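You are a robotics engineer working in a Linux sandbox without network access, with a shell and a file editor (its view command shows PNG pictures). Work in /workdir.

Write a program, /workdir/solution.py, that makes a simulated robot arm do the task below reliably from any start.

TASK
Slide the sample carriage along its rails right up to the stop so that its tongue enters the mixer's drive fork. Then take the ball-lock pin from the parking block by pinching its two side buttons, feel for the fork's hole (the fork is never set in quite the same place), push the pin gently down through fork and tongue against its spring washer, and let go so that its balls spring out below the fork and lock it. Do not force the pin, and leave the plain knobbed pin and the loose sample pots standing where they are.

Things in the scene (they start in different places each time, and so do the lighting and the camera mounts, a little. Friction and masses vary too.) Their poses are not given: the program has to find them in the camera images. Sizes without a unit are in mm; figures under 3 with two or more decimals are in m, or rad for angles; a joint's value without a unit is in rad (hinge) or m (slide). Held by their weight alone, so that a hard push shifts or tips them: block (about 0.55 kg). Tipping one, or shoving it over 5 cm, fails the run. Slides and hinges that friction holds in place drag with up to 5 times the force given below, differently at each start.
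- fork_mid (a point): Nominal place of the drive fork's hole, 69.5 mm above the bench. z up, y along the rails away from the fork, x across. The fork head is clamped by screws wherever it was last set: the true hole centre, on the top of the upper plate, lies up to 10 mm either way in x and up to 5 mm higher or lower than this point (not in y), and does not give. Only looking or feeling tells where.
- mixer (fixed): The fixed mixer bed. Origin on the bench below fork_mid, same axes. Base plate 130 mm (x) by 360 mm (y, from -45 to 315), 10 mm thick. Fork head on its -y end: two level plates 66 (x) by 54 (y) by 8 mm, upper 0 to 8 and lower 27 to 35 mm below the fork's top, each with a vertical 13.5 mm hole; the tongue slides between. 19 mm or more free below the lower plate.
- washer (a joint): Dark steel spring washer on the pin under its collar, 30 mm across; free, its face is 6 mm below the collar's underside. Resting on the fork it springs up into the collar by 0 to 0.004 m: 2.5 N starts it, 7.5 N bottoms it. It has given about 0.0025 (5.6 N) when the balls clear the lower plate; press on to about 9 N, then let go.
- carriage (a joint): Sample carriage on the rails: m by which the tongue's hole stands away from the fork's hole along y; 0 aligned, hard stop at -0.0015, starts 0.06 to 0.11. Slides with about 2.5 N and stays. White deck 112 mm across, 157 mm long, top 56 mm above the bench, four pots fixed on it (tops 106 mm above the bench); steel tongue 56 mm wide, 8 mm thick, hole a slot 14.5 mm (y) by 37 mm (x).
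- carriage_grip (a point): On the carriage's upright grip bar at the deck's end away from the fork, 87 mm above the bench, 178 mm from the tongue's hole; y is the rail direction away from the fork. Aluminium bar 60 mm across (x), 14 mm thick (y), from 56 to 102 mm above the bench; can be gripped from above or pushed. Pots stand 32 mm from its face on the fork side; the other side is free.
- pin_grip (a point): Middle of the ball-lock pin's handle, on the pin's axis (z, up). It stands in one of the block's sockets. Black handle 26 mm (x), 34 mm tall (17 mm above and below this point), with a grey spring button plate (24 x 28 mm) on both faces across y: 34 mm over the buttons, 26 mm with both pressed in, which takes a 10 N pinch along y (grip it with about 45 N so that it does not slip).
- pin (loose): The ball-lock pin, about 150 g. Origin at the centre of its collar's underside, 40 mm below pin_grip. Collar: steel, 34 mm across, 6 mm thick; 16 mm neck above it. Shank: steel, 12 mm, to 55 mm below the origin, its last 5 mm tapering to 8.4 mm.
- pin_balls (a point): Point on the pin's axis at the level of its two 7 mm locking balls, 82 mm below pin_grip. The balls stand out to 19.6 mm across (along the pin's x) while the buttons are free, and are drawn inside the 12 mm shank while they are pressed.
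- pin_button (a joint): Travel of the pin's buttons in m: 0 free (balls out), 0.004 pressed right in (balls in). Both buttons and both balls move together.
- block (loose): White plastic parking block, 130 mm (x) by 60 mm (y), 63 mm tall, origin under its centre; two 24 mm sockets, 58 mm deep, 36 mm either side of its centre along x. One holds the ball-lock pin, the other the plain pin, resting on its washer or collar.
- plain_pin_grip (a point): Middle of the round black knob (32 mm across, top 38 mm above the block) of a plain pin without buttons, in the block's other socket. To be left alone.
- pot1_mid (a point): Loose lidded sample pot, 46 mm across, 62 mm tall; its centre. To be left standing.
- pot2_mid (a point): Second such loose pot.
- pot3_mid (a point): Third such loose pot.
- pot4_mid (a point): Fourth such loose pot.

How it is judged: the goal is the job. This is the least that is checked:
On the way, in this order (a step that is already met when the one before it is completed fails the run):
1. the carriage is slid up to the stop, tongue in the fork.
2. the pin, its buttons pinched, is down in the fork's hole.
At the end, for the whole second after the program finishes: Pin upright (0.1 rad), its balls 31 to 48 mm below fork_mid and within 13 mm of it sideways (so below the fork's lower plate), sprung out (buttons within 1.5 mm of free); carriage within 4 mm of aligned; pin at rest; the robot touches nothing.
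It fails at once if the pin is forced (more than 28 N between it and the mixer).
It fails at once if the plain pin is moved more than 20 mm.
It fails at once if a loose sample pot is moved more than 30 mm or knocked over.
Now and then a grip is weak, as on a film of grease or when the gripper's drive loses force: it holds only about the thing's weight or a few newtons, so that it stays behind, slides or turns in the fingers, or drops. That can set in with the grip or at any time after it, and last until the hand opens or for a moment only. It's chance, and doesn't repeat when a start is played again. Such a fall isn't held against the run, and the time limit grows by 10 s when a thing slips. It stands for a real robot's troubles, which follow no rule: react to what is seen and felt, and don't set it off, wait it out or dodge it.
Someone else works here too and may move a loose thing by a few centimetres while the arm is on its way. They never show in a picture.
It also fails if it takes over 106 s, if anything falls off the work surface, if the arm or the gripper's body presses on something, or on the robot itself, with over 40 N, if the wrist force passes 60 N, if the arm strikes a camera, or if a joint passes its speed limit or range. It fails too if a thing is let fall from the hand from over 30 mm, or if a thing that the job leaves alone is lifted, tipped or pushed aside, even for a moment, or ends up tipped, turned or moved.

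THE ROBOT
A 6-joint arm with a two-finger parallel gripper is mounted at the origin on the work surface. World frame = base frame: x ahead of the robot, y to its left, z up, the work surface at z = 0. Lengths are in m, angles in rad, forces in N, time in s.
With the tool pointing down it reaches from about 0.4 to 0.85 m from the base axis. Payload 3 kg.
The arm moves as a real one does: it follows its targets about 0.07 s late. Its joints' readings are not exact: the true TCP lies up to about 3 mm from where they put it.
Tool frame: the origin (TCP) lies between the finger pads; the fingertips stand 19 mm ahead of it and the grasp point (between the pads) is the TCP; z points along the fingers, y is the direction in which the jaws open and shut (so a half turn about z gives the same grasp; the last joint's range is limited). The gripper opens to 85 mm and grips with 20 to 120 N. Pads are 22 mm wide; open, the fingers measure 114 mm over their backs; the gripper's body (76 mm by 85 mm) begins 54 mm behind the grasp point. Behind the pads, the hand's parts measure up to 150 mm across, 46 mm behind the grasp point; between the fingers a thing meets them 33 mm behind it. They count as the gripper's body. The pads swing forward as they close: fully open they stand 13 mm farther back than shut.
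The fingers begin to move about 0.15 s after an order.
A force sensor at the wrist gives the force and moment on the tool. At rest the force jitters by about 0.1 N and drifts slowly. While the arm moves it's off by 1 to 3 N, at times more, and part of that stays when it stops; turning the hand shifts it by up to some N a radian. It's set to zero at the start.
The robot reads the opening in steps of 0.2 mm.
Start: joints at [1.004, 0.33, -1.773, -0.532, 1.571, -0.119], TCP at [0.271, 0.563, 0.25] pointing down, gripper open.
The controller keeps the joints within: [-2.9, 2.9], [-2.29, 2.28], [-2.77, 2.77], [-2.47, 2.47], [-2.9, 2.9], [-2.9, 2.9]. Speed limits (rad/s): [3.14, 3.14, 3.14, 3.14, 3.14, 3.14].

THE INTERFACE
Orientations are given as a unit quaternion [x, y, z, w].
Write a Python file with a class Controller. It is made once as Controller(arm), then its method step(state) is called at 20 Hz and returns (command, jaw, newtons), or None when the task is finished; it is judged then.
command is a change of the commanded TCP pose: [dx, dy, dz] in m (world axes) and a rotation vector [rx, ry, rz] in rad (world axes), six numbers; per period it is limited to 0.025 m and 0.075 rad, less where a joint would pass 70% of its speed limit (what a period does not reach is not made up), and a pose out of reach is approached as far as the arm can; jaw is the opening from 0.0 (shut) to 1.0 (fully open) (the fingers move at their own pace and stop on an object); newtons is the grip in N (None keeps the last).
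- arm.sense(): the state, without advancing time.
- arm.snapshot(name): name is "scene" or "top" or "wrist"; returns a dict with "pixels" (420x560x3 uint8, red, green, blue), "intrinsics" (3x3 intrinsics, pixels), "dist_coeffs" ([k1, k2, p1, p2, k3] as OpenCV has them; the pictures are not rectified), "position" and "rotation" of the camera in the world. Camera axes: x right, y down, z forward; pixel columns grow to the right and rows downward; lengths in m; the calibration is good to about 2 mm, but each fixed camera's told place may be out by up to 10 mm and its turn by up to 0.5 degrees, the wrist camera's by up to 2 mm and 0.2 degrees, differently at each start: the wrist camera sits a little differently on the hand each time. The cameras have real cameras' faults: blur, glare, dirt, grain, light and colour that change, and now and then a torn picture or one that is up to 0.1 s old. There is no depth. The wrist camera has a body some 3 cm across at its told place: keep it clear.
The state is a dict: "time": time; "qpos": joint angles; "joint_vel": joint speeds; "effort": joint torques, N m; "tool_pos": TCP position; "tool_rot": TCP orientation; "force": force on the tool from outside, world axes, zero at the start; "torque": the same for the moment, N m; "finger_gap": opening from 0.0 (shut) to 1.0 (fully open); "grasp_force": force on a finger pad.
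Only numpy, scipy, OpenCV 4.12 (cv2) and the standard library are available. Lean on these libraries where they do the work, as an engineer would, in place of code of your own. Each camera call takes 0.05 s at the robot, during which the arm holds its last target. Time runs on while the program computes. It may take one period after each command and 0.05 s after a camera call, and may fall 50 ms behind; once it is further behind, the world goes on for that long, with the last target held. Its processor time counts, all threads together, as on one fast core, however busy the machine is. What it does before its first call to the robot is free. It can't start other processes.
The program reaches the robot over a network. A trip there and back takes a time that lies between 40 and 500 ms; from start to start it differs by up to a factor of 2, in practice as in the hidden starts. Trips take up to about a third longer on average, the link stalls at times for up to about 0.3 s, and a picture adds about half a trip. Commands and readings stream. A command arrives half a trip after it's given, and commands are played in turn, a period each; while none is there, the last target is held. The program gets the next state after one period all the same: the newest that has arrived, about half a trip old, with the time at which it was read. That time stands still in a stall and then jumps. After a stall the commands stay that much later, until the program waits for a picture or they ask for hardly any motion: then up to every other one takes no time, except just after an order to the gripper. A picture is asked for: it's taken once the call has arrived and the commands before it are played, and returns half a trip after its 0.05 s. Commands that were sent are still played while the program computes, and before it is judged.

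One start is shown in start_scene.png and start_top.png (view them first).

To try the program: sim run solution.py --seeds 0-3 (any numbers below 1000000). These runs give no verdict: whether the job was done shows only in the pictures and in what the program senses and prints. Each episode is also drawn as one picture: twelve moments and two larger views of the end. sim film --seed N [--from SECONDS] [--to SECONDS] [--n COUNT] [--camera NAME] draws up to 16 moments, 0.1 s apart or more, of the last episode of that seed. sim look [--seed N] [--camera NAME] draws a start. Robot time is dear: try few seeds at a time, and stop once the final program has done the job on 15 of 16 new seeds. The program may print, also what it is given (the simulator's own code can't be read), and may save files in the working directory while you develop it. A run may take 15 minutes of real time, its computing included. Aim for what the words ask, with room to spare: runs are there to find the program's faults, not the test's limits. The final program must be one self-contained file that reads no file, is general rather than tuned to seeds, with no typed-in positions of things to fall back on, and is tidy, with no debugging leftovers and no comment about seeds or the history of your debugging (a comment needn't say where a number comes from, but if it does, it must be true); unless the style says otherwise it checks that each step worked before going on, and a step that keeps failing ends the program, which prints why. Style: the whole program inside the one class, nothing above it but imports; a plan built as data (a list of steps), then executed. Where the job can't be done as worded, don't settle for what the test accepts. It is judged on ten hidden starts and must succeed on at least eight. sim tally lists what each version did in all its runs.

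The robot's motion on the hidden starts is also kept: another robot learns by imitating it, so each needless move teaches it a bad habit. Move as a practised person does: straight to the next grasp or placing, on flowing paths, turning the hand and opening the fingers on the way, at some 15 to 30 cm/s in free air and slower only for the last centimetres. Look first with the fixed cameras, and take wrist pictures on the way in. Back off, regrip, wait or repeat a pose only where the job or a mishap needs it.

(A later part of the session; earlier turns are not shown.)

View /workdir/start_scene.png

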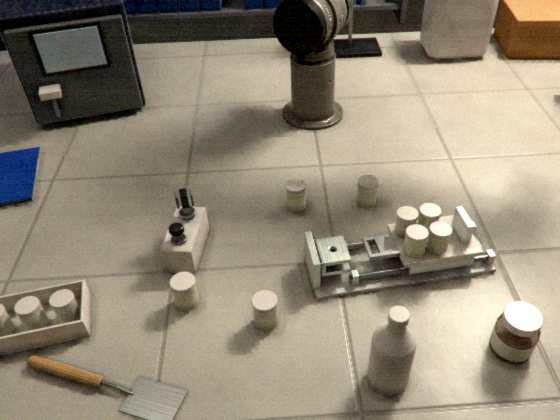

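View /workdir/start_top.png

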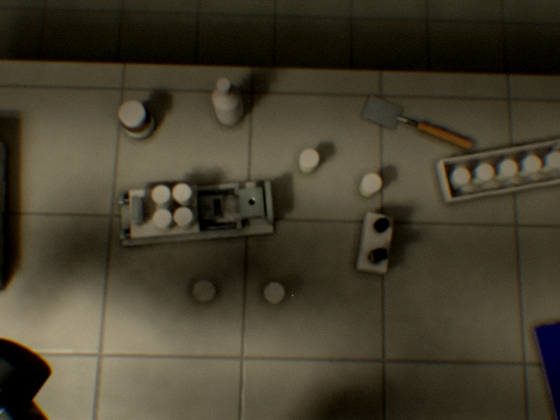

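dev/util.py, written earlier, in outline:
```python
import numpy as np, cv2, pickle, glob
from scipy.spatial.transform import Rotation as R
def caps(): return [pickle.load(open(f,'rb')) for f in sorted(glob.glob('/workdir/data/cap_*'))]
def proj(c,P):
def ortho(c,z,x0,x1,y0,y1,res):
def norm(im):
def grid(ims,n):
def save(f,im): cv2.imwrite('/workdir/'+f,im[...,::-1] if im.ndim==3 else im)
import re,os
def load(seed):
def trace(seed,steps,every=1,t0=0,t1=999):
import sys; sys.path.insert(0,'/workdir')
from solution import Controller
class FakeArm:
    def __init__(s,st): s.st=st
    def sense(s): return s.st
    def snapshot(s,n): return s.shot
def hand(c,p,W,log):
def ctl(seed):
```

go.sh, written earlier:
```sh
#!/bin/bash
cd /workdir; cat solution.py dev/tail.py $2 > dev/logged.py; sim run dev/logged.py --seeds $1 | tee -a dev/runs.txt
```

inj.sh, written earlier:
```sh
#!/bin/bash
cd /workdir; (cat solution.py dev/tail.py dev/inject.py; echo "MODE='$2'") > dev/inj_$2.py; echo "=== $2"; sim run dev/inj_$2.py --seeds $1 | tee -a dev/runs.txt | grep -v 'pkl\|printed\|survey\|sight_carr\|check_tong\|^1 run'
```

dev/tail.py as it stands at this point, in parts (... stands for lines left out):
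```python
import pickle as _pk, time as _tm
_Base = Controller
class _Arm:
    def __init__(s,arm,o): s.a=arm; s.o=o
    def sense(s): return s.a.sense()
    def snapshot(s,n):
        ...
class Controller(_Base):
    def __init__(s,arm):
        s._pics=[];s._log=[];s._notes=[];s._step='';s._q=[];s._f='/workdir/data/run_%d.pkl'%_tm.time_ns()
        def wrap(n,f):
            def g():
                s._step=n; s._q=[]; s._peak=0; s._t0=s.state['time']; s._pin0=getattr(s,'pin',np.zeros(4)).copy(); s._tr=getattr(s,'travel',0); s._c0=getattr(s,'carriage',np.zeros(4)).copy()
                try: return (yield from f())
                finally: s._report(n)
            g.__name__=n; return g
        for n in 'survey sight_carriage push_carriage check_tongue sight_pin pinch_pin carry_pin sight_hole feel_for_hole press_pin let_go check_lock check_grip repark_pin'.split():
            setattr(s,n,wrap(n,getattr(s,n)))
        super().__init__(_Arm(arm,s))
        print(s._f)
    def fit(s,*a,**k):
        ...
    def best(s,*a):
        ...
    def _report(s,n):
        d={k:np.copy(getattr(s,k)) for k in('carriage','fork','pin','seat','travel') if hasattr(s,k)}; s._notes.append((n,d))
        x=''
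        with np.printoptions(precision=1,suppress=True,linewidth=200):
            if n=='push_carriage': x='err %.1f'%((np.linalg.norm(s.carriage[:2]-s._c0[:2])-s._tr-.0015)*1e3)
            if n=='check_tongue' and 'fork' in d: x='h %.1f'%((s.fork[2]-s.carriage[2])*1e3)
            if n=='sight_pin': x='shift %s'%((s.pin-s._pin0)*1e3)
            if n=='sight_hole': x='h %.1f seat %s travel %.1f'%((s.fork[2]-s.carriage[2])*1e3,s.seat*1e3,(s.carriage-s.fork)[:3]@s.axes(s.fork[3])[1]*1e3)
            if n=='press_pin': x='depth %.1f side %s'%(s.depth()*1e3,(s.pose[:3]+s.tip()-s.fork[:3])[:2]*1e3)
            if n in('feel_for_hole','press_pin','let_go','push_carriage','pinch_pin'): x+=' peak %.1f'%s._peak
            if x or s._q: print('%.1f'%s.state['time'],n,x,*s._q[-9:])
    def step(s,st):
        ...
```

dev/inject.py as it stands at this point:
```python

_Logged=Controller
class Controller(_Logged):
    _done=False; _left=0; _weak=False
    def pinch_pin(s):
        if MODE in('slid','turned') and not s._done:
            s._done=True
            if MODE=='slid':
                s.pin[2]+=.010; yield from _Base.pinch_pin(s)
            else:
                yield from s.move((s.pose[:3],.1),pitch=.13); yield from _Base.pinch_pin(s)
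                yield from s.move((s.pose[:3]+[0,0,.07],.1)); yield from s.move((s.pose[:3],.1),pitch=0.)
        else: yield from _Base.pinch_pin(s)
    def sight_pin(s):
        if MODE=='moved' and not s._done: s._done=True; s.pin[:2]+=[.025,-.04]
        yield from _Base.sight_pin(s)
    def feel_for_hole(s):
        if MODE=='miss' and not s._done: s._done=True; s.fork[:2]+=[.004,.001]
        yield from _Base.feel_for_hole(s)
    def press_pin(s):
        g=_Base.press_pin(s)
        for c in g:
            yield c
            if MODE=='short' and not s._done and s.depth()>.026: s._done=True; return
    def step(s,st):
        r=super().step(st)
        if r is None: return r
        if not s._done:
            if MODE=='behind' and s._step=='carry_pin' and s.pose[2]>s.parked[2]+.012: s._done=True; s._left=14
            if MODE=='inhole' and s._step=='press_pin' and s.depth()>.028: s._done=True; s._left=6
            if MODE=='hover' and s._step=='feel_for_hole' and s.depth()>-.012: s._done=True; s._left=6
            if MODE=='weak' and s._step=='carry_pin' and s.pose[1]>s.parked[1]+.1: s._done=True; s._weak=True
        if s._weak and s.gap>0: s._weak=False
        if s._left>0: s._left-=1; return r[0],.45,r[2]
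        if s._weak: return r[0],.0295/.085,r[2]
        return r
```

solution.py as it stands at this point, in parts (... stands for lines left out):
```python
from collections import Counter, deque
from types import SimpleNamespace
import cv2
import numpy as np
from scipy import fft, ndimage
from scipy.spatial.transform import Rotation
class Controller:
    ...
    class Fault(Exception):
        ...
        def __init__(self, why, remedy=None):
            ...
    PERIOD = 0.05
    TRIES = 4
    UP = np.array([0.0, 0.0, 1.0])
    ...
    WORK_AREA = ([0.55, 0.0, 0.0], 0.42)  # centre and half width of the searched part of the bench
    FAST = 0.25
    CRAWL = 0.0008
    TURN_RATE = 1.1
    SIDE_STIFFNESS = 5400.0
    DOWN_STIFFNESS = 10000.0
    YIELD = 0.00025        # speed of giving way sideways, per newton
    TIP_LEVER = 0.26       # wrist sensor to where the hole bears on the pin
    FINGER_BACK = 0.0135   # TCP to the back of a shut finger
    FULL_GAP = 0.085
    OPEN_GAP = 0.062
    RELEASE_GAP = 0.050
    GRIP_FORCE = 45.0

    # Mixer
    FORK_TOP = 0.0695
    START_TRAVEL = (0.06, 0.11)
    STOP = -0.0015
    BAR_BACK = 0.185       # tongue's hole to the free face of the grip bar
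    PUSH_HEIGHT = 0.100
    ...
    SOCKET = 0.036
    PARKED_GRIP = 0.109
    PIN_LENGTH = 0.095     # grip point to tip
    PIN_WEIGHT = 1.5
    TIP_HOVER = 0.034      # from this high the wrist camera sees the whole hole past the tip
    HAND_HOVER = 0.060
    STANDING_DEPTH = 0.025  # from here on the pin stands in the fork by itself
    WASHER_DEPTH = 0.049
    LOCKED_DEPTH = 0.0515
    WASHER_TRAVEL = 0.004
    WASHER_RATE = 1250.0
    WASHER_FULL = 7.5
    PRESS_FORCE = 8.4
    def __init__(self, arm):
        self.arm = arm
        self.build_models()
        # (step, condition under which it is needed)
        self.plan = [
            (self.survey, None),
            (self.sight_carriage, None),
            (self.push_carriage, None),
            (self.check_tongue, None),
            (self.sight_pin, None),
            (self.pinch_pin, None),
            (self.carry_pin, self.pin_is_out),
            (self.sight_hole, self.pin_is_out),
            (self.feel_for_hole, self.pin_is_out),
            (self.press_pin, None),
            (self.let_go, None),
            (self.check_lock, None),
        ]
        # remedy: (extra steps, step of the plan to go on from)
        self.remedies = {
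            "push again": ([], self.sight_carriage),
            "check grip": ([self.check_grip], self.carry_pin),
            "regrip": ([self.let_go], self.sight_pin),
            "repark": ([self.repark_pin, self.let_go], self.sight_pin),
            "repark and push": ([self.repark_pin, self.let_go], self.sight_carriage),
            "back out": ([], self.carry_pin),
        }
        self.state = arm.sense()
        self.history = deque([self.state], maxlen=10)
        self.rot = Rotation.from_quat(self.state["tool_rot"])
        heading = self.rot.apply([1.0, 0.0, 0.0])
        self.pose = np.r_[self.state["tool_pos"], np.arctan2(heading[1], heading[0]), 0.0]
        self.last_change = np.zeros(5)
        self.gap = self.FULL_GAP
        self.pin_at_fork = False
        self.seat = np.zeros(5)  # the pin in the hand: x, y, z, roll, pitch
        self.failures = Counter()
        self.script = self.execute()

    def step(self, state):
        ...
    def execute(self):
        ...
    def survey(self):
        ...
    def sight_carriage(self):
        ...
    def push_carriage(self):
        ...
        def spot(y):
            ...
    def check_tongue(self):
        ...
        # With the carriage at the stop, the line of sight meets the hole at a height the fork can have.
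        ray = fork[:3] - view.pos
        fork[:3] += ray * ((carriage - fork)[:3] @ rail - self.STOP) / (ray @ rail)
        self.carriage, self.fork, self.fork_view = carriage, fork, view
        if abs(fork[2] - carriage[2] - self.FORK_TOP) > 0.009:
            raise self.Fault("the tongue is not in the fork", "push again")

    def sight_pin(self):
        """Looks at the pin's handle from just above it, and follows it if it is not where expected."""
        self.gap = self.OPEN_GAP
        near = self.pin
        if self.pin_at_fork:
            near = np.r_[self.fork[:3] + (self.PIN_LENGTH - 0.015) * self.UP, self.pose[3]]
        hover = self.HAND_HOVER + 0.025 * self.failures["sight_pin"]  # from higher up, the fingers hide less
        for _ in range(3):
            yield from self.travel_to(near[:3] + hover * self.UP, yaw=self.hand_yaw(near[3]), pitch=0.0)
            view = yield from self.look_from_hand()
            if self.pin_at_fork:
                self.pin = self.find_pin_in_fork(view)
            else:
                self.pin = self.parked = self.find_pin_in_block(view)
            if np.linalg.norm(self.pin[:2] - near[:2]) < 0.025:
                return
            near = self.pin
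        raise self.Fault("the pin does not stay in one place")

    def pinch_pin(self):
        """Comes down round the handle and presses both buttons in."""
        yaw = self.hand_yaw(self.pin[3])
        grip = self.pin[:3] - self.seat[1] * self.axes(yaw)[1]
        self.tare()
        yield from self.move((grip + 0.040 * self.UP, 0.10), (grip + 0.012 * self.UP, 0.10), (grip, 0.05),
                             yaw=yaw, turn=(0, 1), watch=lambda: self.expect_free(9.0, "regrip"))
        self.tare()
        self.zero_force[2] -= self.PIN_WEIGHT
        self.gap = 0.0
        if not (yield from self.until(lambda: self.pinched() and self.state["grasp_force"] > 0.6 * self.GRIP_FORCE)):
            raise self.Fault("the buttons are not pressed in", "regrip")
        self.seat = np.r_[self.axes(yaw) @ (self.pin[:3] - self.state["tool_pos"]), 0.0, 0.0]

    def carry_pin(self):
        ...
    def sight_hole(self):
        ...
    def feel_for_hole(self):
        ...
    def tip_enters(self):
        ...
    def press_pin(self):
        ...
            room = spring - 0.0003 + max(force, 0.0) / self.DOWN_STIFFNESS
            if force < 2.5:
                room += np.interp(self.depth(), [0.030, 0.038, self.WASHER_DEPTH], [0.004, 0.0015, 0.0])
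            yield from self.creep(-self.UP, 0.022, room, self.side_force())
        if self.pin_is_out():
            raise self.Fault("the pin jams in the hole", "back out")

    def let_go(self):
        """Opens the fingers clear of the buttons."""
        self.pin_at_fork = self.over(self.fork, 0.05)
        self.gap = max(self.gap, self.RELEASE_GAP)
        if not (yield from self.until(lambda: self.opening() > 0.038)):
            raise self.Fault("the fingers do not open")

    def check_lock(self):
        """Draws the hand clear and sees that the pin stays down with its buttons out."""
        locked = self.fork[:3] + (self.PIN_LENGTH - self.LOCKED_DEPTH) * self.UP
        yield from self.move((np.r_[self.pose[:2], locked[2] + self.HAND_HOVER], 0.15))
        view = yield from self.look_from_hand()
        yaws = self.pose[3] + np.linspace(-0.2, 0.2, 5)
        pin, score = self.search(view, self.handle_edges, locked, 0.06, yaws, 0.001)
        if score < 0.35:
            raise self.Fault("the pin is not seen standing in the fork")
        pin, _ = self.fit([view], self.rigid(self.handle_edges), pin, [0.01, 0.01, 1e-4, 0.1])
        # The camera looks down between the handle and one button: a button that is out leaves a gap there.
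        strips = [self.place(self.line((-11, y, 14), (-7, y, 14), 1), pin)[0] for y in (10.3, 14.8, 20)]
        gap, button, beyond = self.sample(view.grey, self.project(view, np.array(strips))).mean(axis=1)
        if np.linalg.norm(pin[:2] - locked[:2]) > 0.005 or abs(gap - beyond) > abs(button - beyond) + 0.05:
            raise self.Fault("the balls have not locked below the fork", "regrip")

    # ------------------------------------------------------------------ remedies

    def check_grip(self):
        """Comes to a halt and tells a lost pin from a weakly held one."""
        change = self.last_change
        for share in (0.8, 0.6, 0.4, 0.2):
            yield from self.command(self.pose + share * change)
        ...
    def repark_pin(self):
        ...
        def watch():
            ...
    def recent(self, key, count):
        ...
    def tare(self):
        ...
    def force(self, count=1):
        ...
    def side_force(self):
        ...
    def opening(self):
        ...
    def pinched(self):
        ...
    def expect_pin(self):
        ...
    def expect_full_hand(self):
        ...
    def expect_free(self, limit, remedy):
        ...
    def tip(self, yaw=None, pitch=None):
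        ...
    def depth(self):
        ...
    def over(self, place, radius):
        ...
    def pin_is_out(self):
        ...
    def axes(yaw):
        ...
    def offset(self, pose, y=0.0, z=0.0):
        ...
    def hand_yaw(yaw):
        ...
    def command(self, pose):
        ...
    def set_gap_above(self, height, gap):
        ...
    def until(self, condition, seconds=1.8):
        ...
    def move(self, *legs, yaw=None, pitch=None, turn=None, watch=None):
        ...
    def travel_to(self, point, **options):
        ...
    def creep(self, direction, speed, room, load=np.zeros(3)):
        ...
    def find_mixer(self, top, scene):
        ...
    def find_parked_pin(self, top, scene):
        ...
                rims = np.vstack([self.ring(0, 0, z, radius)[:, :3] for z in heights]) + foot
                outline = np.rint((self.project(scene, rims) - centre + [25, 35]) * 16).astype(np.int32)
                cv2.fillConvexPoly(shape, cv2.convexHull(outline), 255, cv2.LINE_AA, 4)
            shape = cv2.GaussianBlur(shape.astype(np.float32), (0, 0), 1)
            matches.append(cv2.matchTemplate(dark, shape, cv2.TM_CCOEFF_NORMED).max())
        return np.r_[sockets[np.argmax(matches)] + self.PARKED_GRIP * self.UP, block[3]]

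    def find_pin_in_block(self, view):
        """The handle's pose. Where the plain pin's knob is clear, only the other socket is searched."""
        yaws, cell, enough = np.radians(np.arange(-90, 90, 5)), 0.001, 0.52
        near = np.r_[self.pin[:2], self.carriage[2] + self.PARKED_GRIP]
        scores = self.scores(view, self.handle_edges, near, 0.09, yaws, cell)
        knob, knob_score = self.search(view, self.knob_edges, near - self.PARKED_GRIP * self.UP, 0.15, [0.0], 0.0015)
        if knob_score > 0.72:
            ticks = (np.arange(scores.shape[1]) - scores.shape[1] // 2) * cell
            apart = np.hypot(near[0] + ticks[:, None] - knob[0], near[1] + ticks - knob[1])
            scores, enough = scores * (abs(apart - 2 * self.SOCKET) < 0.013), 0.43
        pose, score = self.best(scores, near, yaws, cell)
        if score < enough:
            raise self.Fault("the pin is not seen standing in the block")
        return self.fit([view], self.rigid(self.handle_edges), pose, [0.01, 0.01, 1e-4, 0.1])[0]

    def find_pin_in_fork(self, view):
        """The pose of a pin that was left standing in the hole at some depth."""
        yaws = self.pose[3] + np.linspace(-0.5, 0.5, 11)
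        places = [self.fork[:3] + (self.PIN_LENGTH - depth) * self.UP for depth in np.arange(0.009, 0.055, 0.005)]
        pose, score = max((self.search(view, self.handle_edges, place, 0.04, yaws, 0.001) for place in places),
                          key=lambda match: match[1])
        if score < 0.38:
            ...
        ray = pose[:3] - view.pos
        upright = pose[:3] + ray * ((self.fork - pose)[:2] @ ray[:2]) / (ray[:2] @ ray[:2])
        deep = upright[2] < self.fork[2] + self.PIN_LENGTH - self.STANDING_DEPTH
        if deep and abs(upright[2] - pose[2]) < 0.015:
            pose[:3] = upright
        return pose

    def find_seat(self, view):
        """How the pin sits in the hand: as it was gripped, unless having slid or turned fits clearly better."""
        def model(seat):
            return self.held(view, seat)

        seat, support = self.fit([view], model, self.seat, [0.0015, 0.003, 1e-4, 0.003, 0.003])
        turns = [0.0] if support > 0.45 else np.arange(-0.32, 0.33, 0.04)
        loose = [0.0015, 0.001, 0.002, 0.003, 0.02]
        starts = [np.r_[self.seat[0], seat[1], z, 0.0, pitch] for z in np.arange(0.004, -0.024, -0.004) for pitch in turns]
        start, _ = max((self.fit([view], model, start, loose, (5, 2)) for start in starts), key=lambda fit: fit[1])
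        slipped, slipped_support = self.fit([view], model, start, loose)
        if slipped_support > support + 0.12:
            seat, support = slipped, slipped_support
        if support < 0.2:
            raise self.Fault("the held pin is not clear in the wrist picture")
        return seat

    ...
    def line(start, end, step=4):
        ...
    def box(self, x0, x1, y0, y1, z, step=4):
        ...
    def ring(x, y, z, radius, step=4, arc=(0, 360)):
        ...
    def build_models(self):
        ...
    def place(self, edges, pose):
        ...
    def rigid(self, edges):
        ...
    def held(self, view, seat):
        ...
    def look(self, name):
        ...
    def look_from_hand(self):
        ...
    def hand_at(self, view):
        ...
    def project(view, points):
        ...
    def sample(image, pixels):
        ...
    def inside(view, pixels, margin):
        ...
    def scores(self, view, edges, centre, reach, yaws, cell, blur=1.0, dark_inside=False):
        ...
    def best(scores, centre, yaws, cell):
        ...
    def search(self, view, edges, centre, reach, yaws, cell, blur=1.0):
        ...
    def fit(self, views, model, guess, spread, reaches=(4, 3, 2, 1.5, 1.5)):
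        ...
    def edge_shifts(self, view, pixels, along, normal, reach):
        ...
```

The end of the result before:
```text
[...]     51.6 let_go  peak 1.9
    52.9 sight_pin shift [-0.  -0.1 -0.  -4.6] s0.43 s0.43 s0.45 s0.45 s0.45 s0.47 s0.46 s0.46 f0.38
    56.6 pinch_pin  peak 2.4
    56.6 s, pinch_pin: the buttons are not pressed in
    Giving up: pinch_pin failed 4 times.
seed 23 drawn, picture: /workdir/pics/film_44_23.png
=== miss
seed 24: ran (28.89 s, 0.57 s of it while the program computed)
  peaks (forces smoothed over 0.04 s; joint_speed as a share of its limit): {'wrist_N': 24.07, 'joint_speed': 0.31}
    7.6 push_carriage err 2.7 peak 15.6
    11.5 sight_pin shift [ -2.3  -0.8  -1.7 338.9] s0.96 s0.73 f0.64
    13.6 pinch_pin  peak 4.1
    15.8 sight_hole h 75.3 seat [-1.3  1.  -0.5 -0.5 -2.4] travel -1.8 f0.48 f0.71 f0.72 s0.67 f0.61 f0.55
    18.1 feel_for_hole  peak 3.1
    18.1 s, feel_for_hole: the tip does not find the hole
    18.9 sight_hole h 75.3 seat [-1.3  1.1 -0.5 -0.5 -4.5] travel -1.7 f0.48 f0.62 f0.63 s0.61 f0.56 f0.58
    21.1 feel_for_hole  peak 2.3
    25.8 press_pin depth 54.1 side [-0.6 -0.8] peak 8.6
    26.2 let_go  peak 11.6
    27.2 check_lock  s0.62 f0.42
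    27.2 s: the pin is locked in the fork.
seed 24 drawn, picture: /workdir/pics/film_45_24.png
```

```bash
cd /workdir/dev; cat > t13.py <<'E'
from util import *
np.set_printoptions(precision=2)
ims=[]
for s in (22,23):
    c,W,N,log=ctl(s); fk=N['sight_hole'][-1][0]['fork']; lk=fk[:3]+[0,0,.0435]
    k=0
    for v in W[7:]:
      if v.step in('check_lock','sight_pin') and abs(v.cmd[1]-fk[1])<.02 and k<4:
        k+=1
        p,a=c.search(v,c.handle_edges,lk,.06,v.cmd[3]+np.linspace(-.2,.2,5),.001); p,q=c.fit([v],c.rigid(c.handle_edges),p,[.01,.01,1e-4,.1])
        st=[c.place(c.line((-11,y,14),(-7,y,14),1),p)[0] for y in (10.3,14.8,20)]
        print(s,v.step,(p[:3]-lk)*1e3,c.sample(v.grey,c.project(v,np.array(st))).mean(1))
        ims.append(draw(v,[c.place(c.handle_edges,p)[0]]+st,(235,165,160,160),3))
save('m.png',grid(ims,4))
E
python3 t13.py
```

View /workdir/m.png

```text
22 check_lock [-6.94 -4.4   0.02] [1.  0.6 0.8]
22 sight_pin [-5.02 -4.21  0.02] [0.76 0.69 0.75]
22 check_lock [ 0.73 -0.74 -0.  ] [0.85 0.72 0.61]
22 sight_pin [ 0.43 -0.86 -0.  ] [0.72 0.74 0.72]
23 check_lock [ 1.78 -0.48 -0.  ] [0.8  0.71 0.68]
23 sight_pin [ 0.89 -0.55 -0.01] [0.63 0.75 0.7 ]
23 sight_pin [ 0.86 -0.6  -0.01] [0.62 0.75 0.69]
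23 sight_pin [ 0.89 -0.62 -0.01] [0.63 0.75 0.7 ]
```

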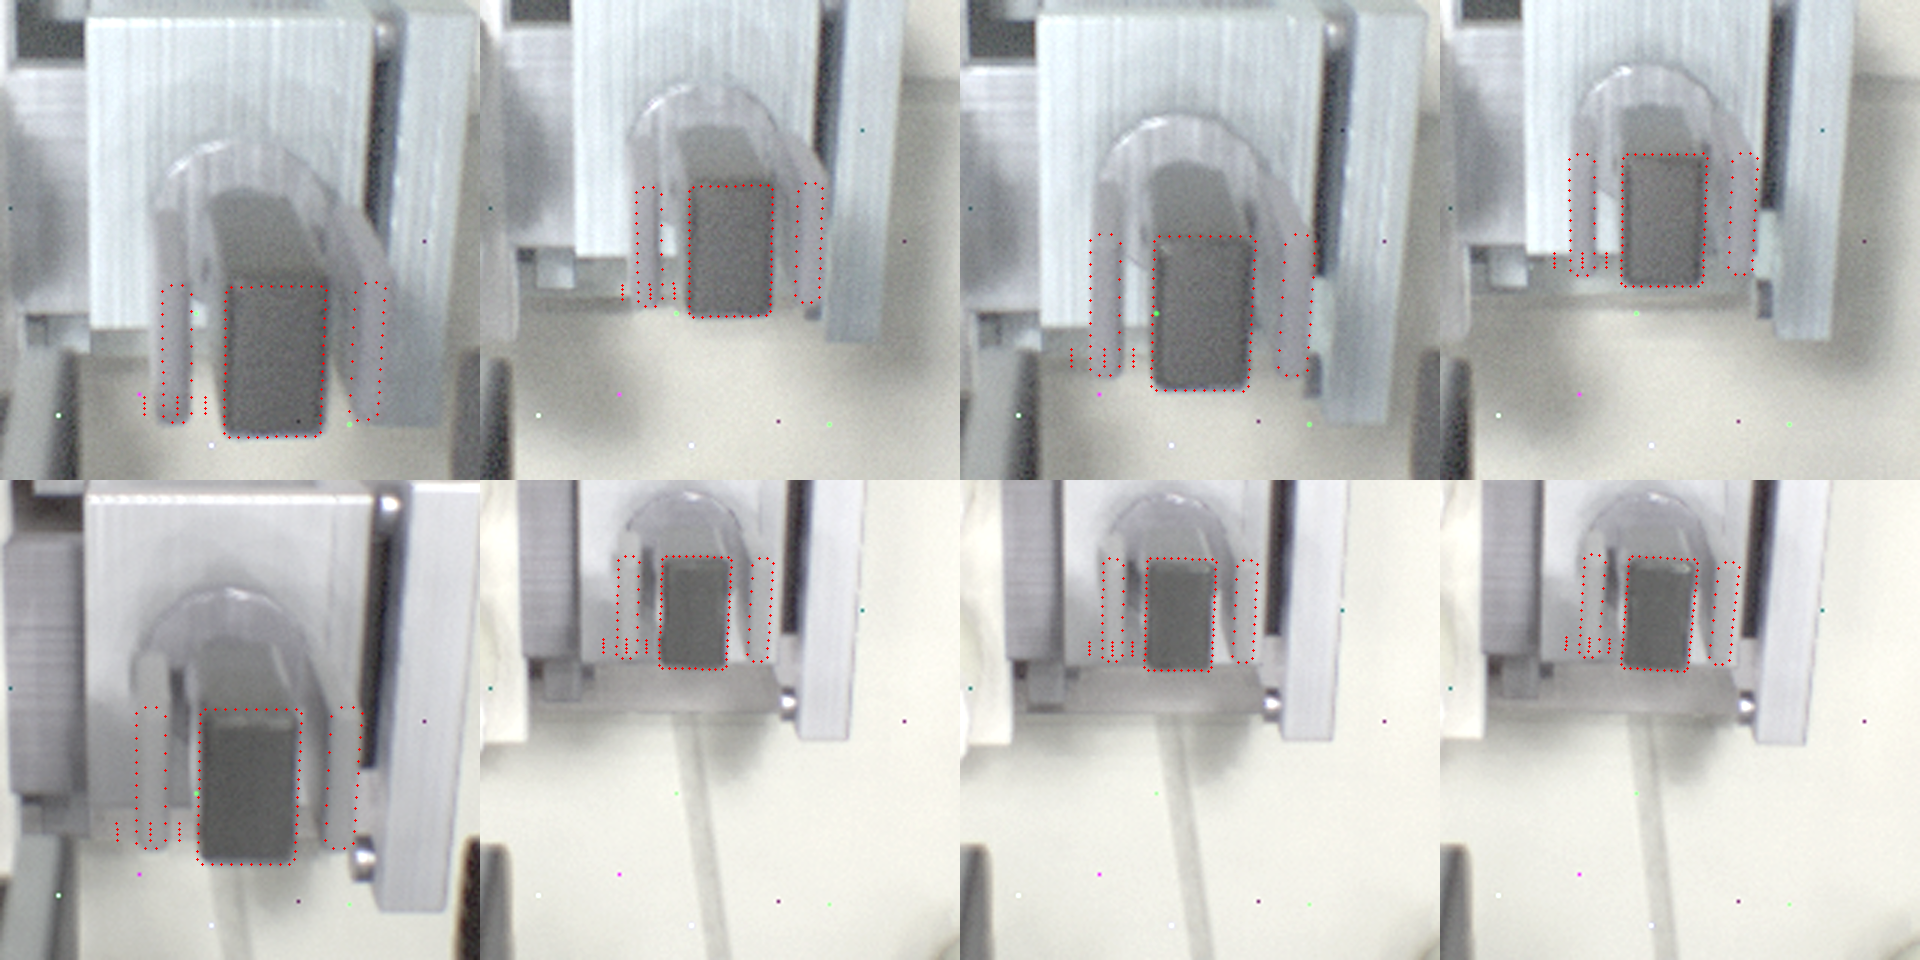

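```bash
cd /workdir; python3 - <<'E'
s=open('solution.py').read()
def rep(a,b):
    global s
    assert a in s,a
    s=s.replace(a,b)
def between(a,b,new):
    global s
    i=s.index(a); j=s.index(b,i); s=s[:i]+new+s[j:]
between("    def sight_pin(self):","    def pinch_pin",'''    def sight_pin(self):
        """Looks at the handle in the block from just above, and follows it if it is not where expected."""
        self.gap = self.OPEN_GAP
        near = np.r_[self.pin[:2], self.carriage[2] + self.PARKED_GRIP, self.pin[3]]
        hover = self.HAND_HOVER + 0.025 * self.failures["sight_pin"]  # from higher up, the fingers hide less
        for _ in range(3):
            yield from self.travel_to(near[:3] + hover * self.UP, yaw=self.hand_yaw(near[3]), pitch=0.0)
            view = yield from self.look_from_hand()
            pin, sure = self.find_pin_in_block(view, near)
            if sure and np.linalg.norm(pin[:2] - near[:2]) < 0.025:
                self.pin = self.parked = pin
                return
            near = pin
        raise self.Fault("the pin is not seen standing in the block")

    def sight_pin_in_fork(self):
        """Finds, from two sides, a pin that was left standing in the hole at some depth."""
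        self.gap = self.OPEN_GAP
        views = []
        for y in (0.05, 0.0):
            above = self.offset(self.fork, y=y, z=self.PIN_LENGTH + self.HAND_HOVER - 0.015)
            yield from self.travel_to(above, yaw=self.hand_yaw(self.fork[3]), pitch=0.0)
            views.append((yield from self.look_from_hand()))
        self.pin = self.find_pin_in_fork(views)

''')
between("    def find_pin_in_block","    def find_seat",'''    def find_pin_in_block(self, view, near):
        """The handle's likeliest pose, and whether it is sure. A clear knob narrows the search to the other socket."""
        yaws, cell, enough = np.radians(np.arange(-90, 90, 5)), 0.001, 0.52
        scores = self.scores(view, self.handle_edges, near, 0.09, yaws, cell)
        knob, knob_score = self.search(view, self.knob_edges, near[:3] - self.PARKED_GRIP * self.UP, 0.15, [0.0], 0.0015)
        if knob_score > 0.72:
            ticks = (np.arange(scores.shape[1]) - scores.shape[1] // 2) * cell
            apart = np.hypot(near[0] + ticks[:, None] - knob[0], near[1] + ticks - knob[1])
            scores, enough = scores * (abs(apart - 2 * self.SOCKET) < 0.013), 0.43
        pose, score = self.best(scores, near, yaws, cell)
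        if score < 0.36:
            raise self.Fault("the pin is not seen standing in the block")
        pose, _ = self.fit([view], self.rigid(self.handle_edges), pose, [0.01, 0.01, 1e-4, 0.1])
        return pose, score > enough

    def find_pin_in_fork(self, views):
        """The handle's pose: at its true height, both views match it in the same place."""
        yaws, cell = self.pose[3] + np.linspace(-0.6, 0.6, 9), 0.001
        matches = []
        for depth in np.arange(0.005, 0.057, 0.004):
            near = self.fork[:3] + (self.PIN_LENGTH - depth) * self.UP
            scores = np.mean([self.scores(view, self.handle_edges, near, 0.035, yaws, cell) for view in views], axis=0)
            matches.append(self.best(scores, near, yaws, cell))
        pose, score = max(matches, key=lambda match: match[1])
        if score < 0.33:
            raise self.Fault("the pin is not seen standing in the fork")
        return self.fit(views, self.rigid(self.handle_edges), pose, [0.01, 0.01, 0.005, 0.1])[0]

''')
between("        # The camera looks down between","    # ------------------------------------------------------------------ remedies",'''        if np.linalg.norm(pin[:2] - locked[:2]) > 0.005:
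            raise self.Fault("the pin does not sit right down on the fork", "regrip")

''')
rep('''"""Draws the hand clear and sees that the pin stays down with its buttons out."""''','''"""Draws the hand clear and sees that the pin stays down."""''')
rep('''    def let_go(self):''','''    def free_buttons(self):
        """Eases the fingers open. The buttons follow them only if the balls are out below the fork."""
        self.gap = self.EASED_GAP
        yield from self.until(lambda: self.opening() > self.EASED_GAP - 0.0015)
        yield from self.command(self.pose)
        if self.state["grasp_force"] < 1.5:
            raise self.Fault("the buttons stay in", "regrip")

    def let_go(self):''')
rep("    RELEASE_GAP = 0.050\n","    EASED_GAP = 0.0315\n    RELEASE_GAP = 0.050\n")
rep("            (self.let_go, None),\n","            (self.free_buttons, None),\n            (self.let_go, None),\n")
rep("            (self.sight_pin, None),\n","            (self.sight_pin, lambda: not self.pin_at_fork),\n            (self.sight_pin_in_fork, lambda: self.pin_at_fork),\n")
open('solution.py','w').write(s)
s=open('dev/tail.py').read()
s=s.replace("let_go check_lock","free_buttons sight_pin_in_fork let_go check_lock").replace("if n=='sight_pin':","if n=='free_buttons': x='gap %.1f grasp %.1f'%(s.opening()*1e3,s.state['grasp_force'])\n            if n=='sight_pin_in_fork': x='rel %s'%((s.pin-s.fork)*1e3)\n            if n=='sight_pin':")
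open('dev/tail.py','w').write(s)
s=open('dev/inject.py').read()
s=s.replace("s._done=True; return\n","s._done=True; return\n            if MODE=='inplate' and not s._done and s.depth()>.036: s._done=True; return\n")
s=s.replace("s.depth()>-.012: s._done=True; s._left=6","s.depth()>-.012: s._done=True; s._left=25")
open('dev/inject.py','w').write(s)
E
dev/inj.sh 22 short; dev/inj.sh 23 moved; dev/inj.sh 25 inplate; dev/inj.sh 26 hover; cd dev; python3 -c "
from util import *
trace(23,['free','let'],1)"
```

```text
=== short
seed 22: ran (29.67 s, 0.63 s of it while the program computed)
  peaks (forces smoothed over 0.04 s; joint_speed as a share of its limit): {'wrist_N': 23.56, 'joint_speed': 0.25}
    7.5 push_carriage err -0.4 peak 19.6
    11.3 sight_pin shift [   6.     3.3   -1.4 -235.6] s0.89 s0.71 f0.49
    13.2 pinch_pin  peak 3.2
    15.4 sight_hole h 74.3 seat [-1.1 -0.6 -0.5 -0.2 -3.6] travel -1.6 f0.56 f0.55 f0.55 s0.66 f0.61 f0.61
    17.5 feel_for_hole  peak 1.7
    18.8 press_pin depth 26.2 side [ 0.  -0.5] peak 2.1
    19.2 free_buttons gap 31.4 grasp 4.6
    19.7 let_go  peak 1.7
    20.5 check_lock  s0.45 f0.32
    20.5 s, check_lock: the pin does not sit right down on the fork
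    20.5 let_go  peak 0.0
    22.9 sight_pin_in_fork rel [ 1.2 -2.5 56.4  4.9] s0.32 s0.33 s0.35 s0.37 s0.37 s0.34 s0.31 s0.30 f0.45
    25.2 pinch_pin  peak 3.9
    26.3 press_pin depth 52.3 side [ 1.1 -1.7] peak 11.6
    26.7 free_buttons gap 31.4 grasp 5.3
    27.1 let_go  peak 6.2
    28.1 check_lock  s0.49 f0.54
    28.1 s: the pin is locked in the fork.
seed 22 drawn, picture: /workdir/pics/film_46_22.png
=== moved
seed 23: ran (29.92 s, 0.58 s of it while the program computed)
  peaks (forces smoothed over 0.04 s; joint_speed as a share of its limit): {'wrist_N': 27.77, 'joint_speed': 0.35}
    7.7 push_carriage err -0.6 peak 18.8
    16.2 sight_pin shift [   5.3    1.5    0.5 -163.9] s0.62 s0.43 f0.14 s0.91 s0.44 f0.17 s0.58 s0.63 f0.53
    18.3 pinch_pin  peak 3.1
    20.5 sight_hole h 68.4 seat [-0.7 -0.6 -0.5 -0.4 -2. ] travel -1.8 f0.56 f0.59 f0.59 s0.75 f0.70 f0.71
    22.8 feel_for_hole  peak 1.2
    26.5 press_pin depth 54.1 side [-0.2 -0.5] peak 8.6
    26.9 free_buttons gap 31.4 grasp 5.0
    27.3 let_go  peak 7.5
    28.3 check_lock  s0.46 f0.47
    28.3 s: the pin is locked in the fork.
seed 23 drawn, picture: /workdir/pics/film_47_23.png
=== inplate
seed 25: ran (30.25 s, 0.73 s of it while the program computed)
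  peaks (forces smoothed over 0.04 s; joint_speed as a share of its limit): {'wrist_N': 32.38, 'joint_speed': 0.26}
    7.7 push_carriage err 0.5 peak 17.5
    11.5 sight_pin shift [   2.8   -2.7   -1.  -270.8] s0.86 s0.56 f0.45
    13.5 pinch_pin  peak 3.2
    15.6 sight_hole h 75.1 seat [-0.5  0.9 -0.   0.3 -2. ] travel -2.1 f0.48 f0.61 f0.63 s0.73 f0.57 f0.59
    17.8 feel_for_hole  peak 1.7
    19.5 press_pin depth 36.1 side [-0.  -0.6] peak 2.5
    19.9 free_buttons gap 31.4 grasp 0.0
    19.9 s, free_buttons: the buttons stay in
    20.3 let_go  peak 1.4
    22.7 sight_pin_in_fork rel [-1.2 -2.3 51.1  7.2] s0.37 s0.39 s0.39 s0.39 s0.40 s0.43 s0.41 s0.40 f0.38
    25.2 pinch_pin  peak 2.6
    26.9 press_pin depth 55.4 side [-1.4 -1.2] peak 11.1
    27.3 free_buttons gap 31.4 grasp 5.2
    27.6 let_go  peak 7.8
    28.6 check_lock  s0.52 f0.50
    28.6 s: the pin is locked in the fork.
seed 25 drawn, picture: /workdir/pics/film_48_25.png
=== hover
seed 26: ran (39.61 s, 0.62 s of it while the program computed)
  peaks (forces smoothed over 0.04 s; joint_speed as a share of its limit): {'wrist_N': 18.3, 'joint_speed': 0.28}
    7.8 push_carriage err 1.9 peak 8.4
    11.6 sight_pin shift [  -1.5   -2.7    0.4 -299.4] s0.84 s0.61 f0.47
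    13.7 pinch_pin  peak 3.9
    15.8 sight_hole h 71.7 seat [-0.7 -0.1 -0.5 -0.5  2. ] travel -1.8 f0.44 f0.68 f0.68 s0.62 f0.52 f0.57
    17.4 feel_for_hole  peak 1.8
    17.4 s, feel_for_hole: the buttons are no longer pinched
    18.2 s, check_grip: the grip is too weak
    24.1 let_go  peak 16.1
    25.1 sight_pin shift [ 0.6 -0.3  0.1 61.5] s0.79 s0.48 f0.43
    27.2 pinch_pin  peak 3.8
    29.3 sight_hole h 71.7 seat [ 0.4 -0.1 -0.6 -0.6  1.1] travel -1.8 f0.44 f0.66 f0.67 s0.61 f0.53 f0.58
    31.9 feel_for_hole  peak 1.8
    36.0 press_pin depth 53.1 side [-0.  -0.7] peak 8.7
    36.5 free_buttons gap 31.4 grasp 5.0
    36.9 let_go  peak 6.9
    37.9 check_lock  s0.48 f0.40
    37.9 s: the pin is locked in the fork.
seed 26 drawn, picture: /workdir/pics/film_49_26.png
26.51 free_ z109.3 [0.49 0.07 1.22] [-2.88 -2.27  7.19] [0.09 0.36 0.02] 32 24.7 50.6
26.56 free_ z109.3 [0.50 0.07 1.21] [-3.22 -2.28  7.62] [0.09 0.42 0.01] 32 24.7 50.6
26.60 free_ z109.3 [0.51 0.07 1.20] [-3.58 -2.23  8.11] [0.10 0.48 0.02] 32 24.7 50.7
26.65 free_ z109.3 [0.53 0.06 1.20] [-3.38 -2.14  8.17] [0.10 0.48 0.02] 32 24.7 50.7
26.68 free_ z109.3 [0.54 0.06 1.19] [-3.61 -2.20  8.54] [0.10 0.49 0.02] 32 24.7 50.7
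26.76 free_ z109.3 [0.56 0.06 1.19] [-3.78 -2.19  8.58] [0.11 0.56 0.03] 32 24.7 50.7
26.80 free_ z109.3 [0.56 0.06 1.19] [-3.83 -2.16  8.71] [0.12 0.56 0.02] 32 24.7 50.7
26.86 free_ z109.3 [0.54 0.04 1.17] [-2.91 -2.90  5.24] [-0.03  0.36  0.02] 32 30.4 5.9
26.90 let_g z109.3 [0.54 0.05 1.17] [-2.76 -2.65  5.27] [-0.01  0.34  0.03] 50 31.4 5.0
26.95 let_g z109.3 [0.54 0.05 1.17] [-2.75 -2.58  5.23] [-0.01  0.35  0.03] 50 31.4 5.0
27.01 let_g z109.3 [0.54 0.05 1.17] [-2.74 -2.65  5.34] [-0.01  0.34  0.02] 50 31.4 5.0
27.06 let_g z109.3 [0.54 0.05 1.17] [-2.71 -2.60  5.45] [-0.01  0.35  0.02] 50 31.4 5.0
27.11 let_g z109.3 [0.54 0.05 1.17] [-2.74 -2.53  5.40] [-0.01  0.35  0.02] 50 31.4 5.0
27.16 let_g z109.3 [0.54 0.05 1.17] [-2.77 -2.65  5.36] [-0.01  0.35  0.02] 50 31.4 5.0
27.20 let_g z109.3 [0.54 0.05 1.17] [-2.84 -2.65  5.57] [-0.00  0.35  0.03] 50 31.4 5.0
27.25 let_g z109.3 [0.49 0.06 1.10] [-1.56 -2.24 -0.61] [0.03 0.03 0.02] 50 36.3 0.0
```

```bash
cd /workdir/dev; python3 -c "
from util import *
c,W,N,log=ctl(23)
V=[v for v in W if v.step=='sight_pin']; print([v.cmd for v in V])
c,W,N,log=ctl(26); V+=[v for v in W if v.step=='sight_pin']
save('m.png',grid([norm(v.rgb*(1-v.hidden[...,None]*[0,.3,.3])) for v in V],3))
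"
```

View /workdir/m.png

```text
[array([ 0.5342, -0.3235,  0.1695, -0.0873,  0.    ]), array([ 0.5662, -0.3018,  0.1695,  1.2503,  0.    ]), array([ 0.5243, -0.2601,  0.1695, -0.3724,  0.    ])]
```

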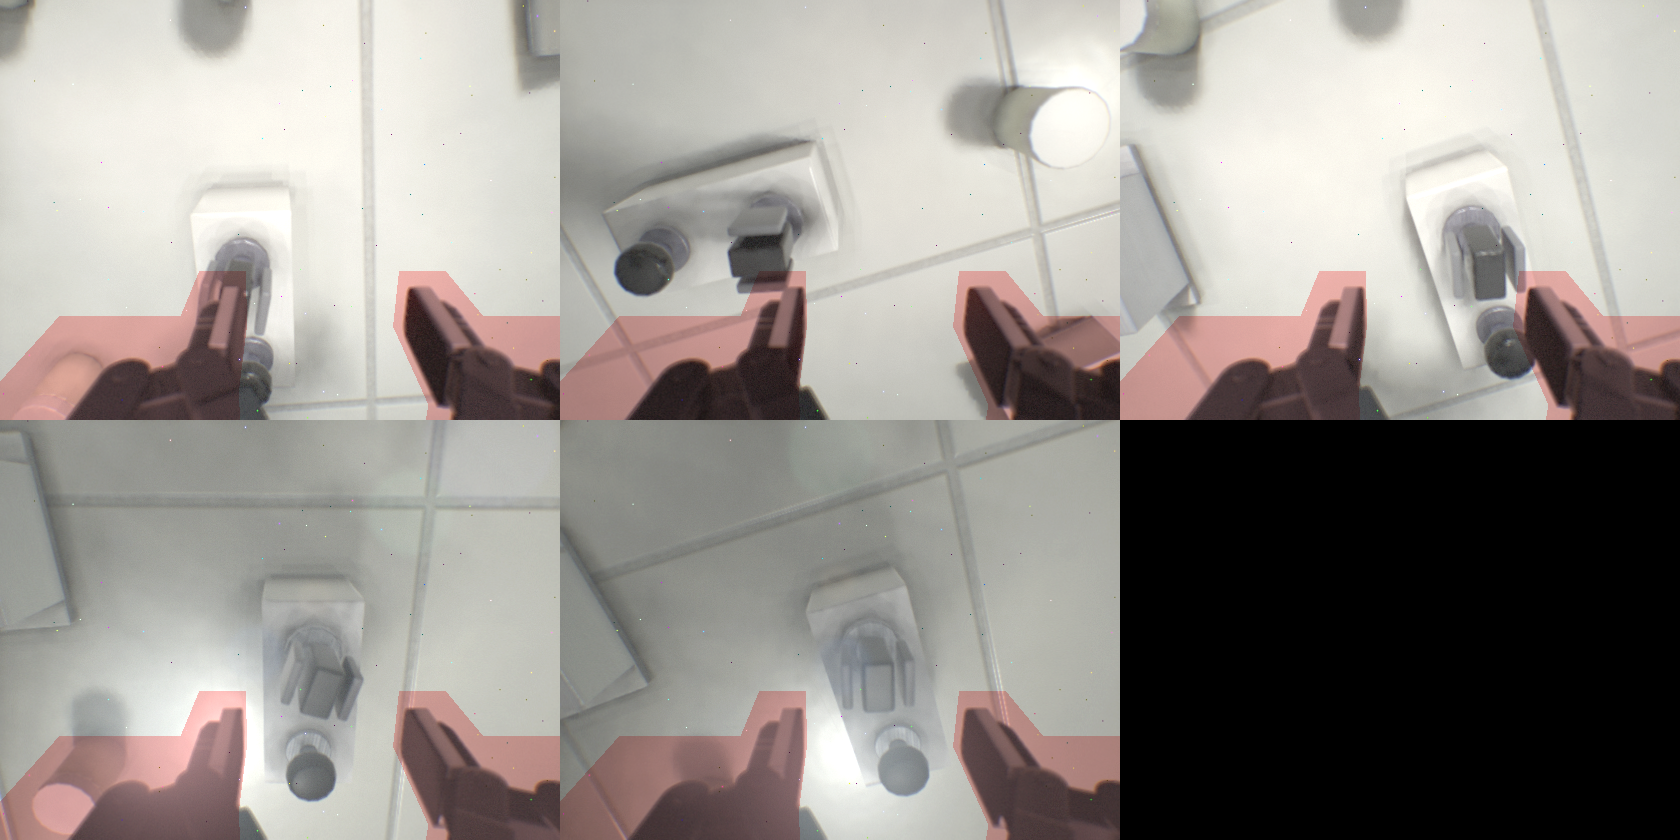

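```bash
cd /workdir; python3 - <<'E'
s=open('solution.py').read()
def rep(a,b):
    global s
    assert a in s,a
    s=s.replace(a,b)
def between(a,b,new):
    global s
    i=s.index(a); j=s.index(b,i); s=s[:i]+new+s[j:]
between("    def sight_pin(self):","    def sight_pin_in_fork",'''    def sight_pin(self):
        """Looks at the handle in the block on the way down to it, and follows it if it has been moved."""
        self.gap = self.OPEN_GAP
        self.pin[2] = self.carriage[2] + self.PARKED_GRIP
        # Short of the pin and above it the fingers do not hide it; after a failure, further off still.
        stand_off = np.array([-0.025, 0.0, 0.065]) + np.array([-0.025, 0.0, 0.020]) * self.failures["sight_pin"]
        for _ in range(3):
            yaw = self.hand_yaw(self.pin[3])
            yield from self.travel_to(self.pin[:3] + stand_off @ self.axes(yaw), yaw=yaw, pitch=0.0)
            view = yield from self.look_from_hand()
            expected, self.pin = self.pin, self.find_pin_in_block(view)
            if np.linalg.norm(self.pin[:2] - expected[:2]) < 0.025:
                self.parked = self.pin.copy()
                return
        raise self.Fault("the pin does not stay in one place")

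''')
between("    def find_pin_in_block","    def find_pin_in_fork",'''    def find_pin_in_block(self, view):
        """The handle's pose. Where the plain pin's knob is clear, only the other socket is searched."""
        yaws, cell, enough = np.radians(np.arange(-90, 90, 5)), 0.001, 0.5
        near = self.pin[:3]
        scores = self.scores(view, self.handle_edges, near, 0.09, yaws, cell)
        knob, knob_score = self.search(view, self.knob_edges, near - self.PARKED_GRIP * self.UP, 0.15, [0.0], 0.0015)
        if knob_score > 0.72:
            ticks = (np.arange(scores.shape[1]) - scores.shape[1] // 2) * cell
            apart = np.hypot(near[0] + ticks[:, None] - knob[0], near[1] + ticks - knob[1])
            scores, enough = scores * (abs(apart - 2 * self.SOCKET) < 0.013), 0.42
        pose, score = self.best(scores, near, yaws, cell)
        pose, support = self.fit([view], self.rigid(self.handle_edges), pose, [0.01, 0.01, 1e-4, 0.1])
        if score < enough or support < 0.22:
            raise self.Fault("the pin is not seen standing in the block")
        return pose

''')
rep('''        self.pin_at_fork = self.over(self.fork, 0.05)
''','''        self.pin_at_fork = self.over(self.fork, 0.05)
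        if not self.pin_at_fork:
            self.pin = self.parked.copy()
''')
open('solution.py','w').write(s)
E
dev/inj.sh 23 moved;  dev/go.sh 100-107 | grep -v 'pkl\|printed\|drawn'
```

```text
=== moved
seed 23: ran (27.09 s, 0.55 s of it while the program computed)
  peaks (forces smoothed over 0.04 s; joint_speed as a share of its limit): {'wrist_N': 27.37, 'joint_speed': 0.22}
    7.6 push_carriage err -0.7 peak 19.9
    12.7 sight_pin shift [   5.5    1.6    0.5 -162.8] s0.58 s0.57 f0.55 s0.91 s0.69 f0.61
    14.9 pinch_pin  peak 4.0
    17.1 sight_hole h 68.3 seat [-0.9 -0.7 -0.4 -0.2 -1.5] travel -1.8 f0.56 f0.65 f0.65 s0.76 f0.69 f0.69
    19.4 feel_for_hole  peak 1.9
    23.7 press_pin depth 54.0 side [-0.2 -1. ] peak 8.6
    24.1 free_buttons gap 31.4 grasp 5.0
    24.5 let_go  peak 7.1
    25.5 check_lock  s0.46 f0.47
    25.5 s: the pin is locked in the fork.
seed 23 drawn, picture: /workdir/pics/film_50_23.png
seed 100: ran (26.86 s, 0.62 s of it while the program computed)
  peaks (forces smoothed over 0.04 s; joint_speed as a share of its limit): {'wrist_N': 21.97, 'joint_speed': 0.31}
    0.0 survey  s1.17 s0.57 f0.61 s0.41 s0.73 f0.77 s0.84 s0.87
    3.9 sight_carriage  s0.30 f0.51
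    7.8 push_carriage err -0.7 peak 5.0
    9.4 check_tongue h 74.5 s0.56 f0.46 s0.74 f0.53
    11.7 sight_pin shift [ -0.6   3.6  -1.8 110.1] s0.88 s0.65 f0.56
    14.0 pinch_pin  peak 3.6
    16.1 sight_hole h 75.1 seat [-1.  -0.2  0.1 -0.8 -3.7] travel -1.6 f0.47 f0.60 f0.62 s0.56 f0.55 f0.57
    18.7 feel_for_hole  peak 2.3
    23.2 press_pin depth 54.8 side [-0.7 -0.7] peak 8.7
    23.7 free_buttons gap 31.4 grasp 5.1
    24.1 let_go  peak 6.8
    25.1 check_lock  s0.57 f0.50
    25.1 s: the pin is locked in the fork.
seed 101: ran (25.22 s, 0.61 s of it while the program computed)
  peaks (forces smoothed over 0.04 s; joint_speed as a share of its limit): {'wrist_N': 21.71, 'joint_speed': 0.32}
    0.0 survey  s1.16 s0.64 f0.65 s0.84 s0.63 f0.69 s0.69 s1.00
    3.7 sight_carriage  s0.30 f0.52
    7.3 push_carriage err -1.0 peak 18.7
    8.8 check_tongue h 74.5 s0.55 f0.52 s0.97 f0.45
    11.3 sight_pin shift [  1.5   1.5  -1.  320.6] s0.97 s0.74 f0.59
    13.5 pinch_pin  peak 3.7
    15.7 sight_hole h 74.6 seat [-0.3 -0.4  0.   0.  -1. ] travel -1.9 f0.47 f0.65 f0.68 s0.63 f0.50 f0.57
    17.9 feel_for_hole  peak 1.8
    21.8 press_pin depth 53.6 side [-0.1 -0.5] peak 8.3
    22.2 free_buttons gap 31.4 grasp 5.1
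    22.6 let_go  peak 7.5
    23.6 check_lock  s0.57 f0.54
    23.6 s: the pin is locked in the fork.
seed 102: ran (24.83 s, 0.68 s of it while the program computed)
  peaks (forces smoothed over 0.04 s; joint_speed as a share of its limit): {'wrist_N': 23.17, 'joint_speed': 0.28}
    0.0 survey  s1.31 s0.75 f0.68 s0.69 s0.66 f0.67 s0.79 s1.06
    3.5 sight_carriage  s0.33 f0.51
    7.0 push_carriage err -1.2 peak 9.6
    8.6 check_tongue h 74.2 s0.55 f0.51 s0.79 f0.51
    10.8 sight_pin shift [  2.2  -1.6  -3.1 367.7] s0.90 s0.69 f0.60
    13.0 pinch_pin  peak 3.0
    15.0 sight_hole h 75.1 seat [-0.6 -0.1 -0.1  0.2 -2.9] travel -1.8 f0.46 f0.57 f0.57 s0.58 f0.54 f0.65
    17.2 feel_for_hole  peak 1.8
    21.5 press_pin depth 54.1 side [-0.5 -0.5] peak 8.8
    21.9 free_buttons gap 31.4 grasp 5.0
    22.2 let_go  peak 6.9
    23.2 check_lock  s0.54 f0.48
    23.2 s: the pin is locked in the fork.
seed 103: ran (27.19 s, 0.66 s of it while the program computed)
  peaks (forces smoothed over 0.04 s; joint_speed as a share of its limit): {'wrist_N': 26.08, 'joint_speed': 0.2}
    0.0 survey  s1.00 s0.45 f0.58 s0.52 s0.63 f0.61 s0.87 s0.97
    3.6 sight_carriage  s0.33 f0.57
    8.0 push_carriage err 0.3 peak 20.0
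    9.6 check_tongue h 68.6 s0.64 f0.55 s0.72 f0.69
    11.7 sight_pin shift [  -2.4    4.4   -1.6 -119.7] s0.88 s0.74 f0.55
    14.1 pinch_pin  peak 3.8
    16.1 sight_hole h 69.4 seat [-0.9 -0.2 -0.2  0.   0.3] travel -1.6 f0.50 f0.37 f0.41 s0.67 f0.58 f0.63
    18.8 feel_for_hole  peak 1.8
    23.5 press_pin depth 54.5 side [-0.8 -0.1] peak 8.6
    24.0 free_buttons gap 31.4 grasp 5.0
    24.4 let_go  peak 7.0
    25.4 check_lock  s0.64 f0.52
    25.4 s: the pin is locked in the fork.
seed 104: ran (26.84 s, 0.59 s of it while the program computed)
  peaks (forces smoothed over 0.04 s; joint_speed as a share of its limit): {'wrist_N': 27.44, 'joint_speed': 0.26}
    0.0 survey  s1.09 s0.65 f0.61 s0.73 s0.63 f0.71 s0.67 s1.11
    3.9 sight_carriage  s0.31 f0.50
    7.7 push_carriage err 0.2 peak 13.0
    9.2 check_tongue h 74.2 s0.57 f0.52 s0.89 f0.40
    11.7 sight_pin shift [  -2.7   -2.5   -1.7 -294.1] s0.86 s0.48 f0.45
    14.0 pinch_pin  peak 3.9
    16.2 sight_hole h 72.6 seat [-0.9 -0.   0.4 -0.1 -3. ] travel -1.9 f0.45 f0.78 f0.79 s0.64 f0.43 f0.46
    18.7 feel_for_hole  peak 1.5
    23.2 press_pin depth 52.9 side [-0.1 -1. ] peak 8.6
    23.7 free_buttons gap 31.4 grasp 5.0
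    24.1 let_go  peak 7.3
    25.1 check_lock  s0.67 f0.40
    25.1 s: the pin is locked in the fork.
seed 105: ran (25.32 s, 0.53 s of it while the program computed)
  peaks (forces smoothed over 0.04 s; joint_speed as a share of its limit): {'wrist_N': 29.67, 'joint_speed': 0.21}
    0.0 survey  s1.01 s0.58 f0.65 s0.62 s0.56 f0.52 s0.42 s1.14
    3.4 sight_carriage  s0.26 f0.45
    6.6 push_carriage err -3.2 peak 19.8
    8.2 check_tongue h 73.4 s0.56 f0.53 s0.78 f0.57
    10.7 sight_pin shift [   3.1   -2.2   -0.7 -141.4] s0.97 s0.66 f0.46
    13.0 pinch_pin  peak 3.8
    15.4 sight_hole h 73.9 seat [-0.8 -2.1 -0.5 -0.2 -3.2] travel -1.7 f0.46 f0.61 f0.61 s0.69 f0.51 f0.60
    17.7 feel_for_hole  peak 1.9
    21.6 press_pin depth 52.7 side [-0.1 -0.9] peak 8.7
    22.1 free_buttons gap 31.4 grasp 5.0
    22.6 let_go  peak 7.7
    23.6 check_lock  s0.55 f0.57
    23.6 s: the pin is locked in the fork.
seed 106: ran (25.47 s, 0.62 s of it while the program computed)
  peaks (forces smoothed over 0.04 s; joint_speed as a share of its limit): {'wrist_N': 20.62, 'joint_speed': 0.19}
    0.0 survey  s1.13 s0.69 f0.70 s0.49 s0.56 f0.65 s0.57 s1.06
    3.4 sight_carriage  s0.31 f0.51
    7.7 push_carriage err -0.2 peak 17.1
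    9.2 check_tongue h 67.5 s0.60 f0.54 s0.65 f0.69
    11.5 sight_pin shift [   1.5    2.7    0.1 -134.9] s0.88 s0.69 f0.49
    13.6 pinch_pin  peak 3.5
    15.7 sight_hole h 69.5 seat [-0.5 -0.3 -0.4 -1.5  0.7] travel -1.6 f0.54 f0.77 f0.78 s0.72 f0.50 f0.52
    17.8 feel_for_hole  peak 1.3
    22.1 press_pin depth 53.9 side [-0.3 -1.1] peak 8.7
    22.5 free_buttons gap 31.4 grasp 5.0
    22.9 let_go  peak 6.7
    23.9 check_lock  s0.52 f0.48
    23.9 s: the pin is locked in the fork.
seed 107: ran (26.01 s, 0.57 s of it while the program computed)
  peaks (forces smoothed over 0.04 s; joint_speed as a share of its limit): {'wrist_N': 13.0, 'joint_speed': 0.19}
    0.0 survey  s1.37 s0.67 f0.63 s0.53 s0.67 f0.71 s0.85 s1.14
    3.6 sight_carriage  s0.28 f0.45
    8.2 push_carriage err 0.3 peak 12.4
    9.8 check_tongue h 67.7 s0.39 f0.48 s0.74 f0.62
    12.1 sight_pin shift [ -1.6  -1.5  -0.7 233. ] s0.95 s0.75 f0.55
    14.3 pinch_pin  peak 3.6
    16.6 sight_hole h 69.0 seat [-0.3 -0.7 -0.9  0.5 -1.4] travel -1.6 f0.42 f0.81 f0.85 s0.49 f0.51 f0.54
    18.7 feel_for_hole  peak 1.7
    22.5 press_pin depth 52.6 side [-0.  -0.8] peak 8.5
    23.0 free_buttons gap 31.4 grasp 5.0
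    23.4 let_go  peak 7.5
    24.4 check_lock  s0.72 f0.45
    24.4 s: the pin is locked in the fork.
8 run
```

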